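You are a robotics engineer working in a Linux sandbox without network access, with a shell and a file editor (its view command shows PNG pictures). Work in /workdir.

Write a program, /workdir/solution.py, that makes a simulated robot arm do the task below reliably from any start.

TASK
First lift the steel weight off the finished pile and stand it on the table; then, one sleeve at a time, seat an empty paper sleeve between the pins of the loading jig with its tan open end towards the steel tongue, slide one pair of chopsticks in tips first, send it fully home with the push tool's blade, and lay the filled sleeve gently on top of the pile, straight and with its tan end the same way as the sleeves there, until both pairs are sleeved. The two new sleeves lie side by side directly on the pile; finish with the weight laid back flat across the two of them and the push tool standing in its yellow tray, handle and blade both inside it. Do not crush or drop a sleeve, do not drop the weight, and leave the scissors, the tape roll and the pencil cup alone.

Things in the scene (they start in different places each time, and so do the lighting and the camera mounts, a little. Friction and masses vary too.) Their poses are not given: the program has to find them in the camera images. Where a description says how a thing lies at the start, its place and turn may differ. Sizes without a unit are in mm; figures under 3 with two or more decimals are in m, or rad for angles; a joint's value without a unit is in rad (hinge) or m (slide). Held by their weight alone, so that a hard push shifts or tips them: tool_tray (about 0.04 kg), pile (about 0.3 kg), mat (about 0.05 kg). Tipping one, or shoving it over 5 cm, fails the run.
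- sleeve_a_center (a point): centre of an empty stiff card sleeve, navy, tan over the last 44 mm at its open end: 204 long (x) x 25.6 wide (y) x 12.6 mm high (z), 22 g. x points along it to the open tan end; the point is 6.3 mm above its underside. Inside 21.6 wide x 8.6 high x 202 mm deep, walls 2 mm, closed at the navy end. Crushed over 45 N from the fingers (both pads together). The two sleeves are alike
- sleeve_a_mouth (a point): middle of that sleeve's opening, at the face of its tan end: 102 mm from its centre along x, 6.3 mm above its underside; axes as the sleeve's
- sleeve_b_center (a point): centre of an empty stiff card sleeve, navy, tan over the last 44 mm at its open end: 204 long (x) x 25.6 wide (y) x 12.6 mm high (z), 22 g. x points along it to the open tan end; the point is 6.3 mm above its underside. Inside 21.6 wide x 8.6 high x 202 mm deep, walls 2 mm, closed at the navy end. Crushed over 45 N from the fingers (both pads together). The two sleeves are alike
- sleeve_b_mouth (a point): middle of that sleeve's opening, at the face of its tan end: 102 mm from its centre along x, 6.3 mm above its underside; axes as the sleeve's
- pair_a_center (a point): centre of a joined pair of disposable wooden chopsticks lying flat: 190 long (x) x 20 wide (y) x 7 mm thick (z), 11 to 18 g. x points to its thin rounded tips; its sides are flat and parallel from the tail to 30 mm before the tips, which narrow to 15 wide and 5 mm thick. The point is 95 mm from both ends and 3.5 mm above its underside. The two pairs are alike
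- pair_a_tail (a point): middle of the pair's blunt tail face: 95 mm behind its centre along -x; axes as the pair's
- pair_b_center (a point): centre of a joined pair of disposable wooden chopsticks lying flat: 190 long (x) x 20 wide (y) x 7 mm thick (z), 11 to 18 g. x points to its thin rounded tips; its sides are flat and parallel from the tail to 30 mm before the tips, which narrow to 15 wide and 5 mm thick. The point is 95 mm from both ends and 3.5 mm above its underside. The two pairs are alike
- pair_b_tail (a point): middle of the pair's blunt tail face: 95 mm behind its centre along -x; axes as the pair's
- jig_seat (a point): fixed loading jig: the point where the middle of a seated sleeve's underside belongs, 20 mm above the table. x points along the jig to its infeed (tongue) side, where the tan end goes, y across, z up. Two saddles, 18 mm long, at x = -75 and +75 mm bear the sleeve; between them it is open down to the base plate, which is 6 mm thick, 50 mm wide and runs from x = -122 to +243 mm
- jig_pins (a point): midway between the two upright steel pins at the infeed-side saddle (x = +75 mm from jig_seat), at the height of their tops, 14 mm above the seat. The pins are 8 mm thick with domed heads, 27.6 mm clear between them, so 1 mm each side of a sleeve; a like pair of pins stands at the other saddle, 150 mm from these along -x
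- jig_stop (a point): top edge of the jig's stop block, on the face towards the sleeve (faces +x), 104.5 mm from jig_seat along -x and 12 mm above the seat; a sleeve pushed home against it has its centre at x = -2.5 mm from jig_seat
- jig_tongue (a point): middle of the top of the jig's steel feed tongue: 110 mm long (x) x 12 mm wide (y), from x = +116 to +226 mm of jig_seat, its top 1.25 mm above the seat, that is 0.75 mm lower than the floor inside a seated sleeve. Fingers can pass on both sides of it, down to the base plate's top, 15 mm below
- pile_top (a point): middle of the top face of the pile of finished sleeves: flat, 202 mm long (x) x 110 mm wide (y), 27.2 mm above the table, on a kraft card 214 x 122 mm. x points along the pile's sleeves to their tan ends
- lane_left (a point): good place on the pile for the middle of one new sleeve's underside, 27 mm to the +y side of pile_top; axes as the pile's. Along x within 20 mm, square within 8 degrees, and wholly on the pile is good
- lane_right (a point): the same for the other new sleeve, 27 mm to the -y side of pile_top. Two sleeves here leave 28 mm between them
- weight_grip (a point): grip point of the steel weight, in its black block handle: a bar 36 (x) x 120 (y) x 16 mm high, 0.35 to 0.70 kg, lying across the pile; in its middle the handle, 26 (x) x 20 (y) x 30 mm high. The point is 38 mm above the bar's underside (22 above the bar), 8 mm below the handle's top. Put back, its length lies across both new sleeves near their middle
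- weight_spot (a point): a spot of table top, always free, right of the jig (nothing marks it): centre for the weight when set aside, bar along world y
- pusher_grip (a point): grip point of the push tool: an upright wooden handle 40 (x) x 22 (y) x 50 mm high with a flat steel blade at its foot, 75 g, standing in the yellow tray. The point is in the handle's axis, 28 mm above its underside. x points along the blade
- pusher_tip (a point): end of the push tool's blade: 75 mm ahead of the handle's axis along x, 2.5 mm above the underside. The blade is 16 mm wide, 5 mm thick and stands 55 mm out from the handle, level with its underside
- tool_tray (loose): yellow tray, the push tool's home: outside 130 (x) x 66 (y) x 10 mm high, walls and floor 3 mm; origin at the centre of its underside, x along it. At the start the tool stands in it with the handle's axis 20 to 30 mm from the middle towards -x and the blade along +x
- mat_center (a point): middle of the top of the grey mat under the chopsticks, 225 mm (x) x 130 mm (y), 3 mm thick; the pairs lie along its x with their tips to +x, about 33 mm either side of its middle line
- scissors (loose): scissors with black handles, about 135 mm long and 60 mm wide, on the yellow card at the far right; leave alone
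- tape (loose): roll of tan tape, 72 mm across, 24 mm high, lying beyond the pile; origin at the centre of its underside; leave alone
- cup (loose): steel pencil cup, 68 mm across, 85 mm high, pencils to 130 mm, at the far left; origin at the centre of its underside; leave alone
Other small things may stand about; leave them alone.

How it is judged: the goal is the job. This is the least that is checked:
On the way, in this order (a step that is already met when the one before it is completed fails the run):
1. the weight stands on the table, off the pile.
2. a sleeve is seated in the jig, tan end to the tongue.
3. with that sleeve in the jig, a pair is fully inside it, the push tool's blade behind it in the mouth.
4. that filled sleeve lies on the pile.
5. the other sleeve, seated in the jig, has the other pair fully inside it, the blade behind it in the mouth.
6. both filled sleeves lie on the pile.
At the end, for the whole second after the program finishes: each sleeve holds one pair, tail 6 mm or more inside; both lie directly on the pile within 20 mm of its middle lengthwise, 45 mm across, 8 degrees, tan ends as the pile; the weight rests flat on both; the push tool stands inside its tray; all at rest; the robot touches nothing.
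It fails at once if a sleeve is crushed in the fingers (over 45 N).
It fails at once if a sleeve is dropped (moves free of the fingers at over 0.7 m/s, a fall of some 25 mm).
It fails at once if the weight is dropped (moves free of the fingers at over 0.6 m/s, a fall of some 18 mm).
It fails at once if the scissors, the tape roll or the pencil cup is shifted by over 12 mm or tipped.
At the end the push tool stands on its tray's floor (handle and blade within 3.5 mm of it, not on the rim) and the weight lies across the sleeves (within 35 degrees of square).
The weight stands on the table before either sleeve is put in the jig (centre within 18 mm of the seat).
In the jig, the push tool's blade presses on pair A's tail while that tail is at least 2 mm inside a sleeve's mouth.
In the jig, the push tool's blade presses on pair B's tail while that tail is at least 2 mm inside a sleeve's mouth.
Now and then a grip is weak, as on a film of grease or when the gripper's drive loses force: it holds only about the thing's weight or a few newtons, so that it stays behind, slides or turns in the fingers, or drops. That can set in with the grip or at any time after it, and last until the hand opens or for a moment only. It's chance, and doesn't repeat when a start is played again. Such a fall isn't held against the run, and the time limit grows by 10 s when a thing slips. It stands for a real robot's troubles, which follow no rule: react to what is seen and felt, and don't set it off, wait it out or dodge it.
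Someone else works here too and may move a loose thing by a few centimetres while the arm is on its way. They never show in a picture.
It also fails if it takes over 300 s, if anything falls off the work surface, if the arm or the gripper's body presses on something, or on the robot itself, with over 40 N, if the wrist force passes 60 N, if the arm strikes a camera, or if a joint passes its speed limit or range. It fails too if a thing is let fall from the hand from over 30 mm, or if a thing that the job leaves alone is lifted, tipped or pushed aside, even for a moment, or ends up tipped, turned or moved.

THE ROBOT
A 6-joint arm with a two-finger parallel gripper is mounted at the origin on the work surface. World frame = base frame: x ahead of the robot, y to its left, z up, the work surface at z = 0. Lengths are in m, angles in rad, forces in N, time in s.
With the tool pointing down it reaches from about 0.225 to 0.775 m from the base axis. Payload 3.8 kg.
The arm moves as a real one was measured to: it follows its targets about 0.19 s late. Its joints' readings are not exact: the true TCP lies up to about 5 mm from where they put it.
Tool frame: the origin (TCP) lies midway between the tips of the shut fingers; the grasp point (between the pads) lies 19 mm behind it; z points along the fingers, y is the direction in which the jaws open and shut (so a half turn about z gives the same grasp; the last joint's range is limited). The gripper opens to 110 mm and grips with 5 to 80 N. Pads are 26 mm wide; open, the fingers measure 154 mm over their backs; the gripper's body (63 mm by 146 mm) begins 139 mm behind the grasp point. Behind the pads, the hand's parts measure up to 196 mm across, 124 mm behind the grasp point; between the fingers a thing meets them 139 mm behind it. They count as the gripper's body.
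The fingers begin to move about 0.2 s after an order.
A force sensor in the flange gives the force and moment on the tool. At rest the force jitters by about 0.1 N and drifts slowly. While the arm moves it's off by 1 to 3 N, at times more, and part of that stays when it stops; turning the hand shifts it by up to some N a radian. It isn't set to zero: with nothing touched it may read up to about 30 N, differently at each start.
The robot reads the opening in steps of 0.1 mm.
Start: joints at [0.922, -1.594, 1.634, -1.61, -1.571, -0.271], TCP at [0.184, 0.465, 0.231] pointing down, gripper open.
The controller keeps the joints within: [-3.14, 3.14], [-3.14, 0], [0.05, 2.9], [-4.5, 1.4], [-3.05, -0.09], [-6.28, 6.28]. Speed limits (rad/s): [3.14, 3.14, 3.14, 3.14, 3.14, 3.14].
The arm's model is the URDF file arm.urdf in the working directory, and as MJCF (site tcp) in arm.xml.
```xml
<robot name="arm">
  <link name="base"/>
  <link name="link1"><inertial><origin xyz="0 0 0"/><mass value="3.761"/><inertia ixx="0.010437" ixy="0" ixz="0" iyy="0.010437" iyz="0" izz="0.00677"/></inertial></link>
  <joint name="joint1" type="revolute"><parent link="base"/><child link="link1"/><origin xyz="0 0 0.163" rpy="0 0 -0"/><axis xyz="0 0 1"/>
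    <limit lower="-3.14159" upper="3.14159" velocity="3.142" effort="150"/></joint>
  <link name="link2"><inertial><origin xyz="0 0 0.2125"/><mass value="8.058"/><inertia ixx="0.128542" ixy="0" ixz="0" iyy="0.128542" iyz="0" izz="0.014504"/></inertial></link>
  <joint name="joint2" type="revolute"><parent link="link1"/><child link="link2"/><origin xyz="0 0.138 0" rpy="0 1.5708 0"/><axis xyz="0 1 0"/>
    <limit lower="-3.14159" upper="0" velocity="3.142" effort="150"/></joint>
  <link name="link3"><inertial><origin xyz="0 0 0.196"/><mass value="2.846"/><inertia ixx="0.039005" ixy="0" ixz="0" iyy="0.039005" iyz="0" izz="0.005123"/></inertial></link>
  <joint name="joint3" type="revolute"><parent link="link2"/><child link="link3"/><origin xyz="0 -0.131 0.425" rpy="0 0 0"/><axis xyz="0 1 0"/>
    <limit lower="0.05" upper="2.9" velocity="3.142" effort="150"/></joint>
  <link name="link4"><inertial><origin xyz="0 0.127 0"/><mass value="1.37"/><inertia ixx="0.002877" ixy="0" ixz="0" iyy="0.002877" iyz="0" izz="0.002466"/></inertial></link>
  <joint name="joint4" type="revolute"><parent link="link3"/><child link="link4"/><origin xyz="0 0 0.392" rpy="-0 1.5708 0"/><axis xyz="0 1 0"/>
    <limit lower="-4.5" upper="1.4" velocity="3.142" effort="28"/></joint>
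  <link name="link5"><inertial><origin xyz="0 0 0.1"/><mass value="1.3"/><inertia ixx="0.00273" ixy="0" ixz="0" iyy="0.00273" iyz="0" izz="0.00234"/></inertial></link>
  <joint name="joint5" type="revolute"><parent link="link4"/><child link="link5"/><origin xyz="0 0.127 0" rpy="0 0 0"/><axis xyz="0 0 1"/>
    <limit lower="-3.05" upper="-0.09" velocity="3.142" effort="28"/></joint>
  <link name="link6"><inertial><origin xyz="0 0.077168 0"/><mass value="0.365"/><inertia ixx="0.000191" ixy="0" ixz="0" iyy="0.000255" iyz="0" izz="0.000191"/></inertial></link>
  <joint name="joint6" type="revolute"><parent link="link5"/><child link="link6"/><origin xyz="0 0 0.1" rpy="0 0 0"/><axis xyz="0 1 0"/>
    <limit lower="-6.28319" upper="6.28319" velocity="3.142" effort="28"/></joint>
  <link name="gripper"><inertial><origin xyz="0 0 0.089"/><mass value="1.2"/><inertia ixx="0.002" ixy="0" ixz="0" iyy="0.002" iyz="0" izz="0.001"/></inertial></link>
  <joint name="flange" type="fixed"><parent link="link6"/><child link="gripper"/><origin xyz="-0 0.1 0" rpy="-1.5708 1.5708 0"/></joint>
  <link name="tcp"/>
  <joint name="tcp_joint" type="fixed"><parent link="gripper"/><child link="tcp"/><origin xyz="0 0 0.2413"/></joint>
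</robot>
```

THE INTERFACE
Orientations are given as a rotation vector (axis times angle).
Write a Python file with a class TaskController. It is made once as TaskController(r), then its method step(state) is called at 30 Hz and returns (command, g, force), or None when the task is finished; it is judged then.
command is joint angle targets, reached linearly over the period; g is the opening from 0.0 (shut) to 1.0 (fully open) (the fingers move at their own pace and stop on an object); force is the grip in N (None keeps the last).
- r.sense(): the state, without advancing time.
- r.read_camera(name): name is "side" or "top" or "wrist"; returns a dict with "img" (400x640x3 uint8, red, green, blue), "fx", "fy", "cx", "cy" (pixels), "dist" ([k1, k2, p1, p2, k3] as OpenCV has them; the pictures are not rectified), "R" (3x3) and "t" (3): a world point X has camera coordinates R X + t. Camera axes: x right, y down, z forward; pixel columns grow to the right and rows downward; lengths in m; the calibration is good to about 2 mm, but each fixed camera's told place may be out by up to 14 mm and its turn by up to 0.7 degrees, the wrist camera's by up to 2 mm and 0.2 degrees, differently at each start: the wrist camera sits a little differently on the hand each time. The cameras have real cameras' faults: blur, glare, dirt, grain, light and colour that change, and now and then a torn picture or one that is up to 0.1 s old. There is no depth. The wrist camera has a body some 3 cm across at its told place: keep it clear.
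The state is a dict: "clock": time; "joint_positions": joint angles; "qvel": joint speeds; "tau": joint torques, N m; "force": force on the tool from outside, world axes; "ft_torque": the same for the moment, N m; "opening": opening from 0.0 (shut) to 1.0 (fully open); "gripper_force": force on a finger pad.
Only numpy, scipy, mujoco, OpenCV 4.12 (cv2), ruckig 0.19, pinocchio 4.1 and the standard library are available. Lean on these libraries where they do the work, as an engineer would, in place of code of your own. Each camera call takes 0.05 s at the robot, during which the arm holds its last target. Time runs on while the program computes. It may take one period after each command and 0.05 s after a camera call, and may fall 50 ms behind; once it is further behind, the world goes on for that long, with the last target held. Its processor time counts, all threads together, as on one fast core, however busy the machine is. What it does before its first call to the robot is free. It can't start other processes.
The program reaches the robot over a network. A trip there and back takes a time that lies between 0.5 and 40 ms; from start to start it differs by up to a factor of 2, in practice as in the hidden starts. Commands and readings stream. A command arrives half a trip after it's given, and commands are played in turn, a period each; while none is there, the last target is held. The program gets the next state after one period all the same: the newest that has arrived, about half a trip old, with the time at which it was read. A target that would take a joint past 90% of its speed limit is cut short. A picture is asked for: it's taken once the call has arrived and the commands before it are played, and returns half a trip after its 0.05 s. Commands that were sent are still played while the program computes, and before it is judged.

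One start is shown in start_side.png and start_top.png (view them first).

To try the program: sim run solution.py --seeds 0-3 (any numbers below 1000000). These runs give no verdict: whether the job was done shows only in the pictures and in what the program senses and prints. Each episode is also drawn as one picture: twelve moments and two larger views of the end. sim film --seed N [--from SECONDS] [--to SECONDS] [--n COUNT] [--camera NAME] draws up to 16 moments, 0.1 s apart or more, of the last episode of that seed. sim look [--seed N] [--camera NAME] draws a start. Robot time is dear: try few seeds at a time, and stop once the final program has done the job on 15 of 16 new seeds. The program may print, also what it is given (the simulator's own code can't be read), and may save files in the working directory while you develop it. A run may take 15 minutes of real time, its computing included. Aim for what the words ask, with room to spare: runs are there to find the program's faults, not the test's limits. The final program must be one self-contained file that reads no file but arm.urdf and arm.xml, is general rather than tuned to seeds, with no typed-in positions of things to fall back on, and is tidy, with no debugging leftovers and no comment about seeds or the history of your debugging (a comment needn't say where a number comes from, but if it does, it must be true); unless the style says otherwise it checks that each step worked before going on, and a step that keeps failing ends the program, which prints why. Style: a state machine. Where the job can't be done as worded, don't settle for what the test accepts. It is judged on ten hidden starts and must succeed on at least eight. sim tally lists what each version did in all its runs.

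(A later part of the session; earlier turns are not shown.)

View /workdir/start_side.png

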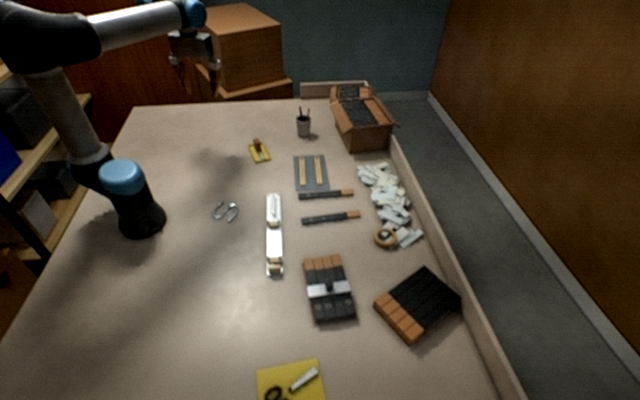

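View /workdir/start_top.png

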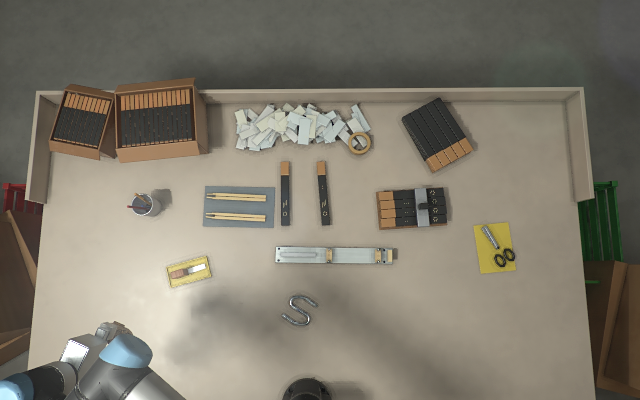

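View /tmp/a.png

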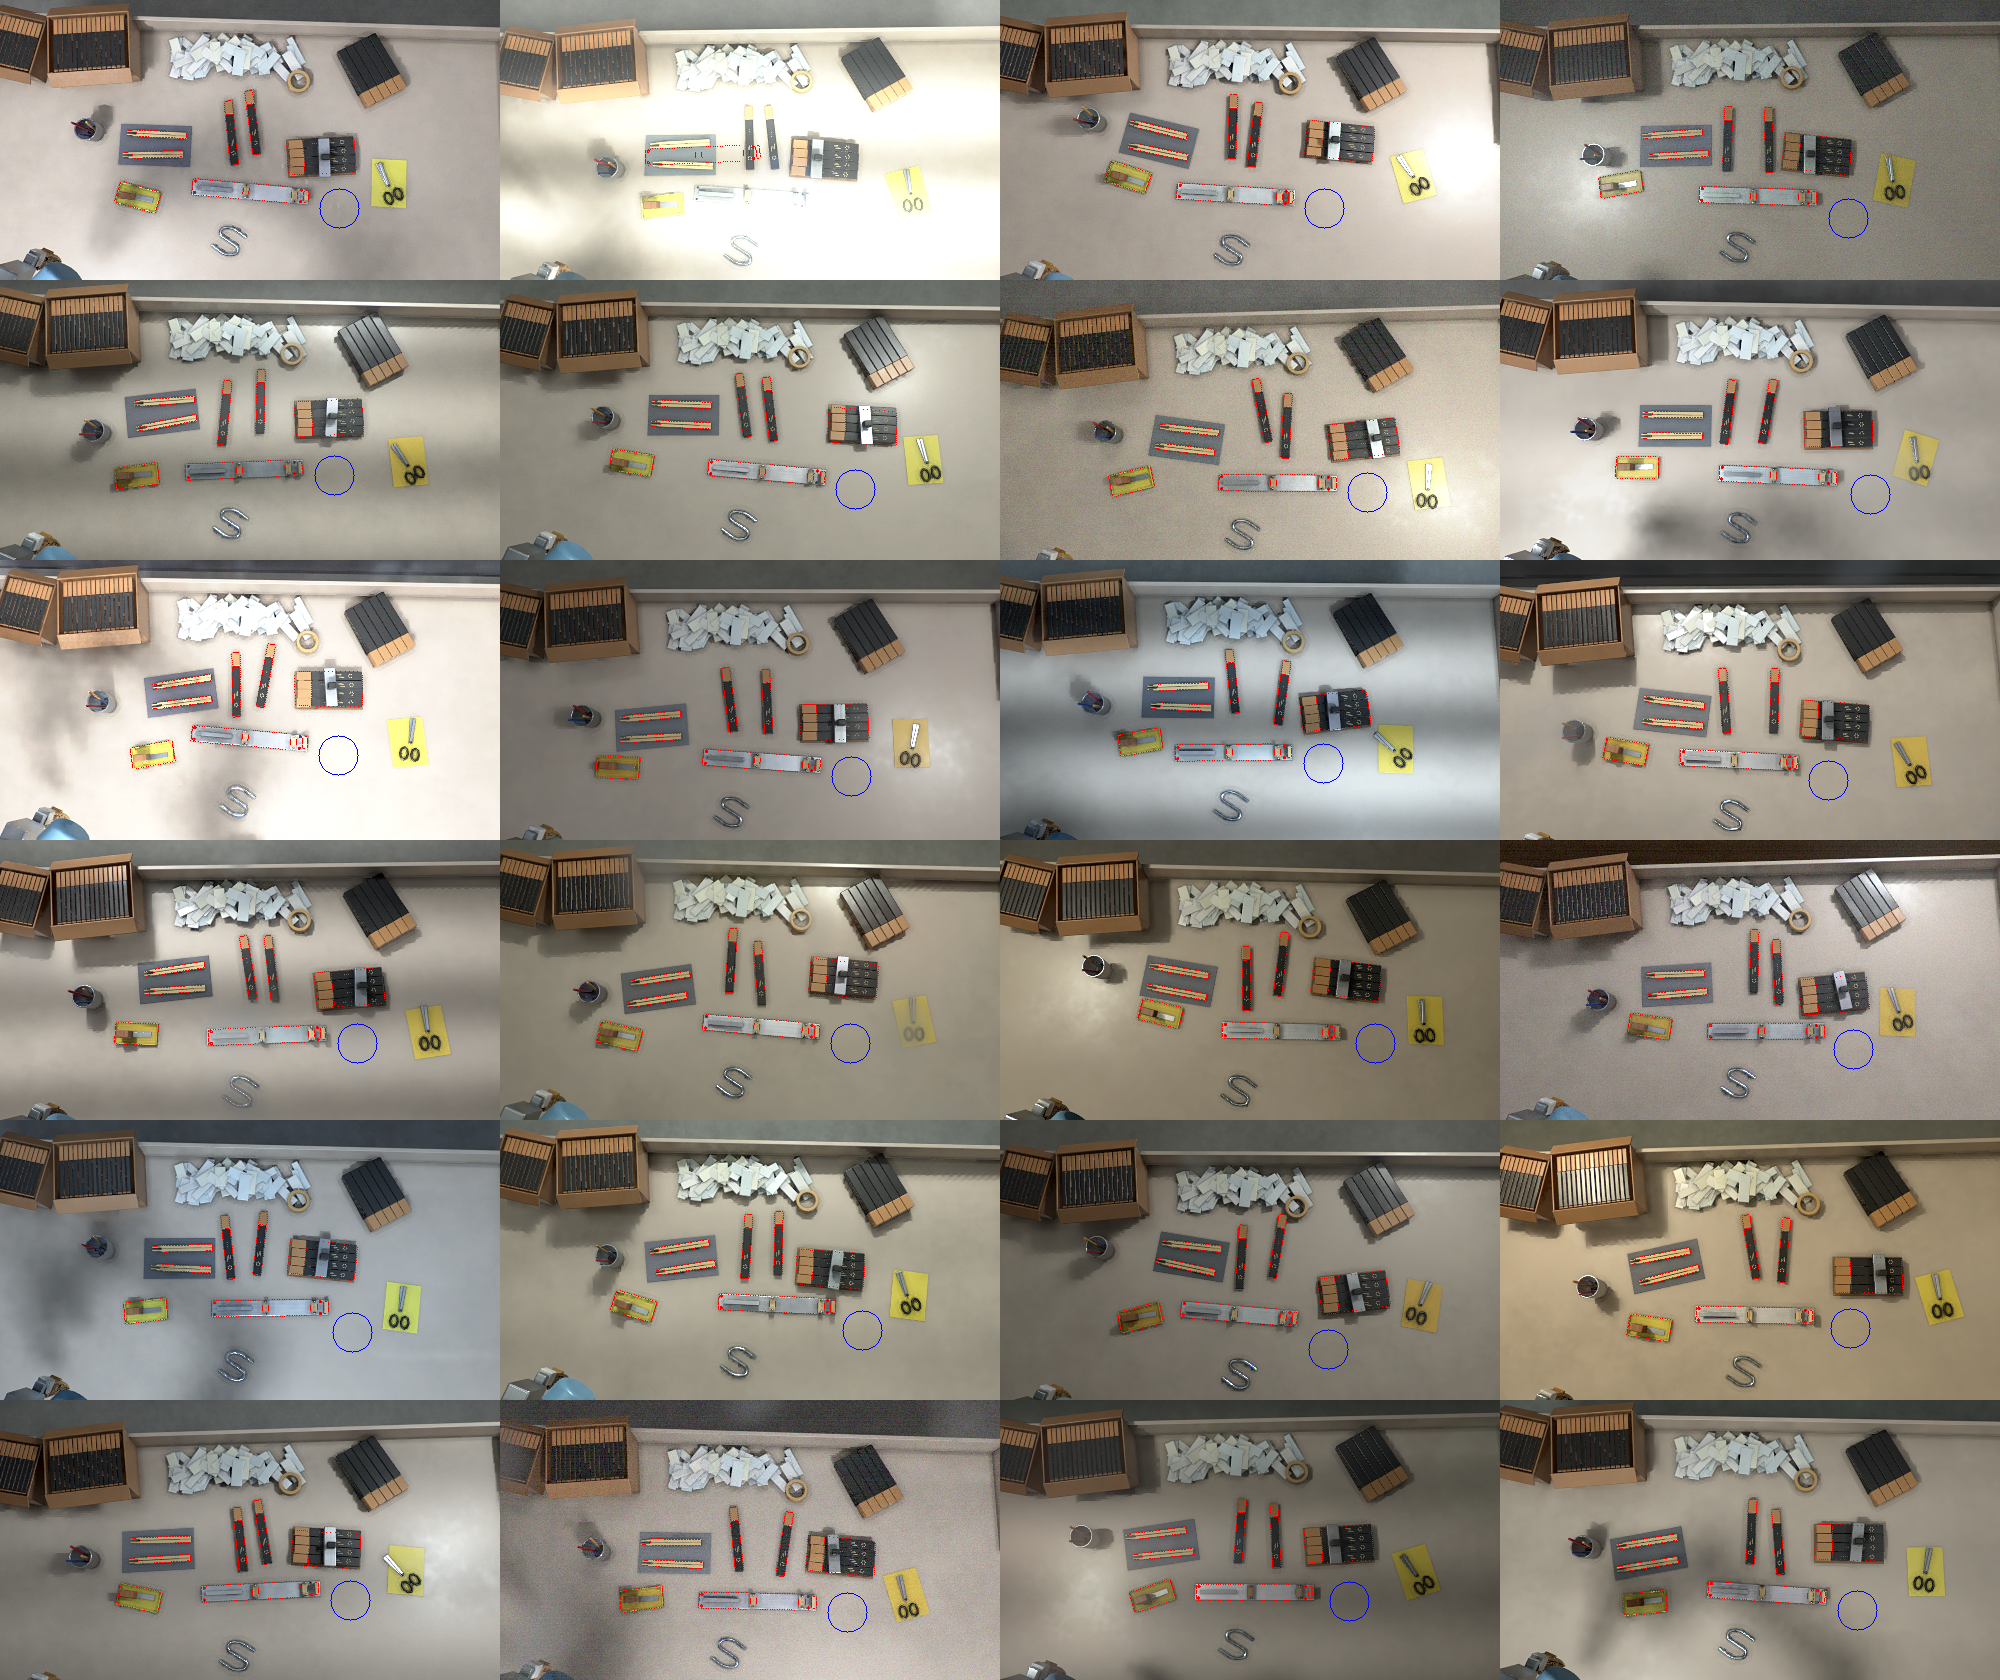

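```bash
cd /workdir; rm data/r_*; time sim run dev/wrap.py --seeds 0,1,11; for f in $(ls -tr data/r_*); do echo $f; python3 dev/show.py $f txt | cut -c1-110 > /tmp/$(basename $f).txt; done; cat /tmp/r_40978*.txt
```

```text
seed 0: ran (218.57 s, 1.81 s of it while the program computed)
  peaks (forces smoothed over 0.04 s; joint_speed as a share of its limit): {'wrist_N': 9.46, 'joint_speed': 0.68}
  printed:
    log data/r_40978_24318.pkl
      33.0 s  PICK_SLEEVE failed: the load slipped out of the fingers
     194.5 s  INSPECT_PILE failed: the pile can't be found
     196.9 s  INSPECT_PILE failed: the pile can't be found
     217.3 s  the job is done
seed 1: ran (230.18 s, 1.52 s of it while the program computed)
  peaks (forces smoothed over 0.04 s; joint_speed as a share of its limit): {'wrist_N': 10.06, 'joint_speed': 0.69}
  printed:
    log data/r_10375_24318.pkl
      53.0 s  PICK_PAIR failed: the pair has shifted in the fingers
     110.2 s  PICK_SLEEVE failed: the load slipped out of the fingers
     155.1 s  PICK_PAIR failed: the pair has shifted in the fingers
     219.5 s  INSPECT_PILE failed: the pile can't be found
     221.9 s  INSPECT_PILE failed: the pile can't be found
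     224.2 s  INSPECT_PILE failed: the pile can't be found
     226.5 s  INSPECT_PILE failed: the pile can't be found
     228.7 s  INSPECT_PILE failed: the pile can't be found
     228.7 s  giving up: INSPECT_PILE keeps failing
seed 11: ran (154.14 s, 2.35 s of it while the program computed)
  peaks (forces smoothed over 0.04 s; joint_speed as a share of its limit): {'wrist_N': 8.23, 'joint_speed': 0.63}
  printed:
    log data/r_59742_24318.pkl
       0.0 s  SURVEY failed: the jig can't be made out
      50.7 s  PICK_PAIR failed: the pair has shifted in the fingers
      61.0 s  PICK_PAIR failed: the pair has shifted in the fingers
      71.4 s  PICK_PAIR failed: the pair has shifted in the fingers
      84.2 s  INSERT_PAIR failed: the pair isn't lying level in the fingers
      98.0 s  INSERT_PAIR failed: the pair has shifted in the fingers
     111.7 s  INSERT_PAIR failed: the pair has shifted in the fingers
     122.4 s  PICK_PAIR failed: the load slipped out of the fingers
     139.1 s  INSERT_PAIR failed: the pair has shifted in the fingers
     152.7 s  INSERT_PAIR failed: the pair has shifted in the fingers
     152.7 s  giving up: INSERT_PAIR keeps failing
seed 0 drawn, picture: /workdir/pics/film_12_0.png
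seed 1 drawn, picture: /workdir/pics/film_12_1.png
seed 11 drawn, picture: /workdir/pics/film_12_11.png
3 run
data/r_59742_24318.pkl
data/r_40978_24318.pkl
data/r_10375_24318.pkl
   0.0 SURVEY
   0.0    see jig [465.0 -75.0 0.0 | 85.01 p0.00] 0.81 1.00
   0.0    see pile [597.0 -240.0 0.0 | 92.43 p0.00] 0.65 1.00
   0.0    see tray [460.0 270.0 0.0 | -90.91 p0.00] 0.68 1.00
   0.0    see sleeve [667.0 -88.0 0.0 | -2.00 p0.00] 0.70 1.00
   0.0    see sleeve [665.0 -6.0 0.0 | -7.45 p0.00] 0.43 1.00
   0.0    see pair [630.0 312.0 3.0 | 92.90 p0.00] 0.85 1.00
   0.0    see pair [567.0 315.0 3.0 | 90.90 p0.00] 0.83 1.00
   1.9 LIFT_WEIGHT
   5.3    see weight [584.7 -235.3 27.2 | 86.24 p-0.00] 0.80 0.86
   6.4    see weight [585.1 -235.6 27.1 | 86.27 p-0.00] 0.75 0.83
  10.7    floor 0.0032
  11.8    grip 0.0174 74.9965
  12.3 PARK_WEIGHT
  18.4    early -0.0009
  20.3    see weight [415.3 -292.2 -0.1 | 92.64 p-0.00] 0.68 0.77
  20.3 MEASURE_JIG
  22.6    see jig [457.4 -76.8 -0.0 | 85.69 p0.00] 0.81 0.92
  24.2    see jig [457.5 -77.4 -0.1 | 85.70 p0.01] 0.82 0.94
  25.8    see jig [457.3 -76.8 0.1 | 85.71 p0.00] 0.79 1.00
  25.8    jig [457.4 -77.1 0.0 | 85.67 p0.00]
  25.8 PICK_SLEEVE
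  28.3    see sleeve [660.2 -88.0 -0.0 | -1.48 p-0.00] 0.78 0.96
  31.5    floor 0.0038
  32.5    grip 0.0254 0.9307
  33.0 PICK_SLEEVE failed: the load slipped out of the fingers
  33.0 RECOVER
  34.8    see sleeve [662.2 -88.0 3.0 | -1.48 p0.00] 0.72 0.00
  37.5    see sleeve [660.2 -87.9 1.2 | -1.52 p0.79] 0.68 0.98
  37.5    see sleeve [660.2 -87.9 1.2 | -1.52 p0.79] 0.68 0.98
  37.5    found [660.2 -87.9 1.2 | -1.52 p0.79] 1.7000 0.0000
  37.5 PICK_SLEEVE
  39.2    see sleeve [660.2 -87.7 -0.1 | -1.46 p-0.00] 0.78 0.94
  42.4    floor 0.0036
  43.4    grip 0.0233 15.0560
  44.6    see sleeve [660.3 -87.1 45.7 | -1.42 p-0.00] 0.82 1.00
  44.6    held [0.1 0.6 -1.5 | 0.05 p0.00]
  44.6 SEAT_SLEEVE
  46.8    see sleeve [457.4 -76.1 45.8 | 85.72 p-0.00] 0.71 0.93
  46.8    held [0.1 0.7 -1.5 | 0.12 p0.00]
  50.2    early 0.0009
  52.1    see sleeve [457.8 -79.3 20.2 | 85.37 p0.00] 0.68 0.81
  52.1    seated [-2.3 -0.5 20.0 | -0.30 p0.00]
  52.1 PICK_PAIR
  55.5    see pair [619.7 314.9 3.0 | 94.34 p0.00] 0.80 0.91
  56.5    see pair [619.7 314.8 3.0 | 94.48 p0.00] 0.83 0.93
  59.6    floor 0.0038
  60.5    grip 0.0150 29.9997
  61.5    see pair [619.8 312.4 30.3 | 94.49 p0.00] 0.59 0.80
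  61.5    held [-4.5 0.6 -0.8 | -180.00 p0.00]
  61.5 INSERT_PAIR
  65.7    see pair [474.0 124.9 30.3 | -94.43 p0.00] 0.53 1.00
  65.7    held [-3.6 0.8 -0.8 | -179.80 p0.00]
  65.7    see sleeve [457.5 -76.1 20.0 | 85.35 p0.00] 0.84 0.98
  65.7    mouth one [105.3 0.5 0.0 | -0.02 p0.00]
  65.7    mouth two [105.3 0.6 0.0 | 0.18 p0.00]
  68.4    early -0.0022
  75.0    see pair [467.6 36.8 21.3 | -94.60 p-0.00] 0.80 1.00
  75.0 PICK_TOOL
  77.4    see push tool [453.3 288.8 3.0 | -89.71 p-0.00] 0.67 0.81
  78.4    see push tool [453.3 290.0 3.1 | -89.87 p0.00] 0.76 0.73
  82.0    grip 0.0183 70.0000
  83.1    see push tool [454.7 288.5 33.1 | -90.40 p-0.00] 0.81 1.00
  83.1    held [3.5 -0.7 -24.0 | 179.47 p0.00]
  83.1 PUSH_HOME
  86.4    early -0.0005
  93.5    pushed 0.0874 [0.47 0.08 0.05]
  94.2 RETURN_TOOL
  96.2    see tray [449.1 263.8 -0.0 | -90.30 p-0.00] 0.68 0.87
  99.6    early 0.0005
 101.6    see push tool [449.4 292.3 3.1 | -90.17 p0.00] 0.75 1.00
 101.6    see tray [449.9 265.7 -0.1 | -90.37 p0.00] 0.75 1.00
 101.6    in tray [48.36 11.72]
 101.6 PICK_SLEEVE
 104.3    see sleeve [458.0 -79.4 19.9 | 85.40 p-0.00] 0.69 0.87
 107.4    grip 0.0232 14.0000
 108.4    see sleeve [457.9 -79.4 45.8 | 85.73 p-0.00] 0.71 0.98
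 108.4    held [-0.1 0.7 -1.5 | 0.33 p0.00]
 108.4 STACK_SLEEVE
 110.1    see pile [591.0 -238.3 0.0 | 93.08 p0.00] 0.70 0.79
 113.4    early 0.0009
 115.2    see sleeve's print [564.3 -239.2 27.1 | 92.85 p-0.00] 0.59 1.00
 115.2    lane [0.5 26.7 27.2 | -0.24 p0.00]
 115.2 PICK_SLEEVE
 117.9    see sleeve [656.1 -5.8 -0.1 | -6.24 p-0.00] 0.78 0.94
 121.3    floor 0.0036
 122.4    grip 0.0233 15.0530
 123.6    see sleeve [655.9 -5.9 46.0 | -6.32 p0.00] 0.83 1.00
 123.6    held [-0.2 0.5 -1.5 | -0.08 p0.00]
 123.6 SEAT_SLEEVE
 125.8    see sleeve [457.4 -75.9 46.1 | 85.76 p0.00] 0.70 0.91
 125.8    held [-0.0 0.6 -1.5 | 0.04 p0.00]
 129.6    early -0.0014
 131.5    see sleeve [457.6 -79.9 20.0 | 85.47 p-0.00] 0.65 0.81
 131.5    seated [-2.8 -0.4 20.0 | -0.20 p0.00]
 131.5 PICK_PAIR
 135.5    see pair [555.6 315.3 3.0 | 90.67 p0.00] 0.82 0.96
 136.5    see pair [555.6 315.6 3.0 | 90.54 p0.00] 0.85 1.00
 139.3    floor 0.0033
 140.2    grip 0.0150 29.9999
 141.2    see pair [556.1 314.7 30.2 | 91.01 p0.00] 0.62 1.00
 141.2    held [-6.2 0.9 -0.8 | -179.53 p0.00]
 141.2 INSERT_PAIR
 145.4    see pair [474.0 123.8 30.3 | -94.84 p0.00] 0.54 1.00
 145.4    held [-5.9 0.7 -0.8 | -179.84 p0.00]
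 145.4    see sleeve [457.5 -76.9 20.1 | 85.57 p0.00] 0.82 0.90
 145.4    mouth one [104.9 0.6 0.0 | 0.10 p0.00]
 145.4    mouth two [105.5 0.5 0.0 | 0.14 p0.00]
 147.7    early 0.0002
 154.3    see pair [467.4 38.4 21.3 | -94.36 p0.00] 0.84 1.00
 154.3 PICK_TOOL
 156.8    see push tool [449.4 292.9 3.1 | -90.03 p0.00] 0.74 0.91
 160.4    grip 0.0185 69.9976
 161.4    see push tool [451.0 291.4 33.1 | -91.21 p-0.00] 0.82 0.98
 161.4    held [3.5 -1.2 -24.0 | 178.83 p0.00]
 161.4 PUSH_HOME
 164.8    early -0.0006
 171.9    pushed 0.0879 [0.47 0.08 0.05]
 172.5 RETURN_TOOL
 174.6    see tray [449.5 267.2 -0.0 | -90.34 p-0.00] 0.75 0.87
 177.8    early 0.0006
 179.7    see push tool [449.8 294.8 3.1 | -90.27 p0.00] 0.71 1.00
 179.7    see tray [449.9 266.6 -0.0 | -90.59 p0.00] 0.70 1.00
 179.7    in tray [48.24 11.52]
 179.7 PICK_SLEEVE
 182.5    see sleeve [457.7 -79.4 20.0 | 85.42 p-0.00] 0.66 0.87
 185.5    grip 0.0234 14.5388
 186.5    see sleeve [457.6 -79.4 46.0 | 85.55 p0.00] 0.72 0.93
 186.5    held [-0.0 0.6 -1.5 | 0.13 p0.00]
 186.5 STACK_SLEEVE
 188.2    see pile [590.8 -238.7 0.1 | 93.00 p-0.00] 0.78 0.74
 191.4    early 0.0017
 193.2    see sleeve's print [617.8 -236.4 27.3 | 92.99 p0.00] 0.52 1.00
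 193.2    lane [0.9 -27.1 27.2 | -0.01 p0.00]
 193.2 INSPECT_PILE
 194.5    see pile [590.9 -241.0 0.1 | 93.25 p-0.00] 0.58 0.53
 194.5 INSPECT_PILE failed: the pile can't be found
 194.5 RECOVER
 195.8 INSPECT_PILE
 196.9    see pile [590.8 -238.4 0.1 | 93.13 p-0.00] 0.56 0.45
 196.9 INSPECT_PILE failed: the pile can't be found
 196.9 RECOVER
 198.2 INSPECT_PILE
 199.2    see pile [590.6 -234.7 0.1 | 93.13 p-0.00] 0.59 0.55
 199.2    see sleeve's print [564.0 -239.6 27.2 | 92.90 p-0.00] 0.64 1.00
 199.2    lane [-3.5 26.9 27.2 | -0.23 p0.00]
 199.2    see sleeve's print [618.3 -237.2 27.2 | 92.99 p-0.00] 0.58 1.00
 199.2    lane [-4.0 -27.5 27.2 | -0.14 p0.00]
 199.2 FETCH_WEIGHT
 201.0    see weight [415.3 -292.4 -0.1 | 92.30 p-0.00] 0.64 0.81
 204.7    floor 0.0025
 205.9    grip 0.0157 74.9983
 206.8 REPLACE_WEIGHT
 209.0    see pile [591.1 -244.0 0.1 | 93.04 p-0.00] 0.65 0.84
 214.1    early 0.0011
 216.0    see weight [591.2 -246.9 39.7 | 93.26 p-0.00] 0.76 0.81
 216.0    weight [-3.0 0.1 39.8 | 0.21 p0.00]
 216.0 RETREAT
 217.3 the job is done

real	3m31.657s
user	0m0.027s
sys	0m0.004s
```

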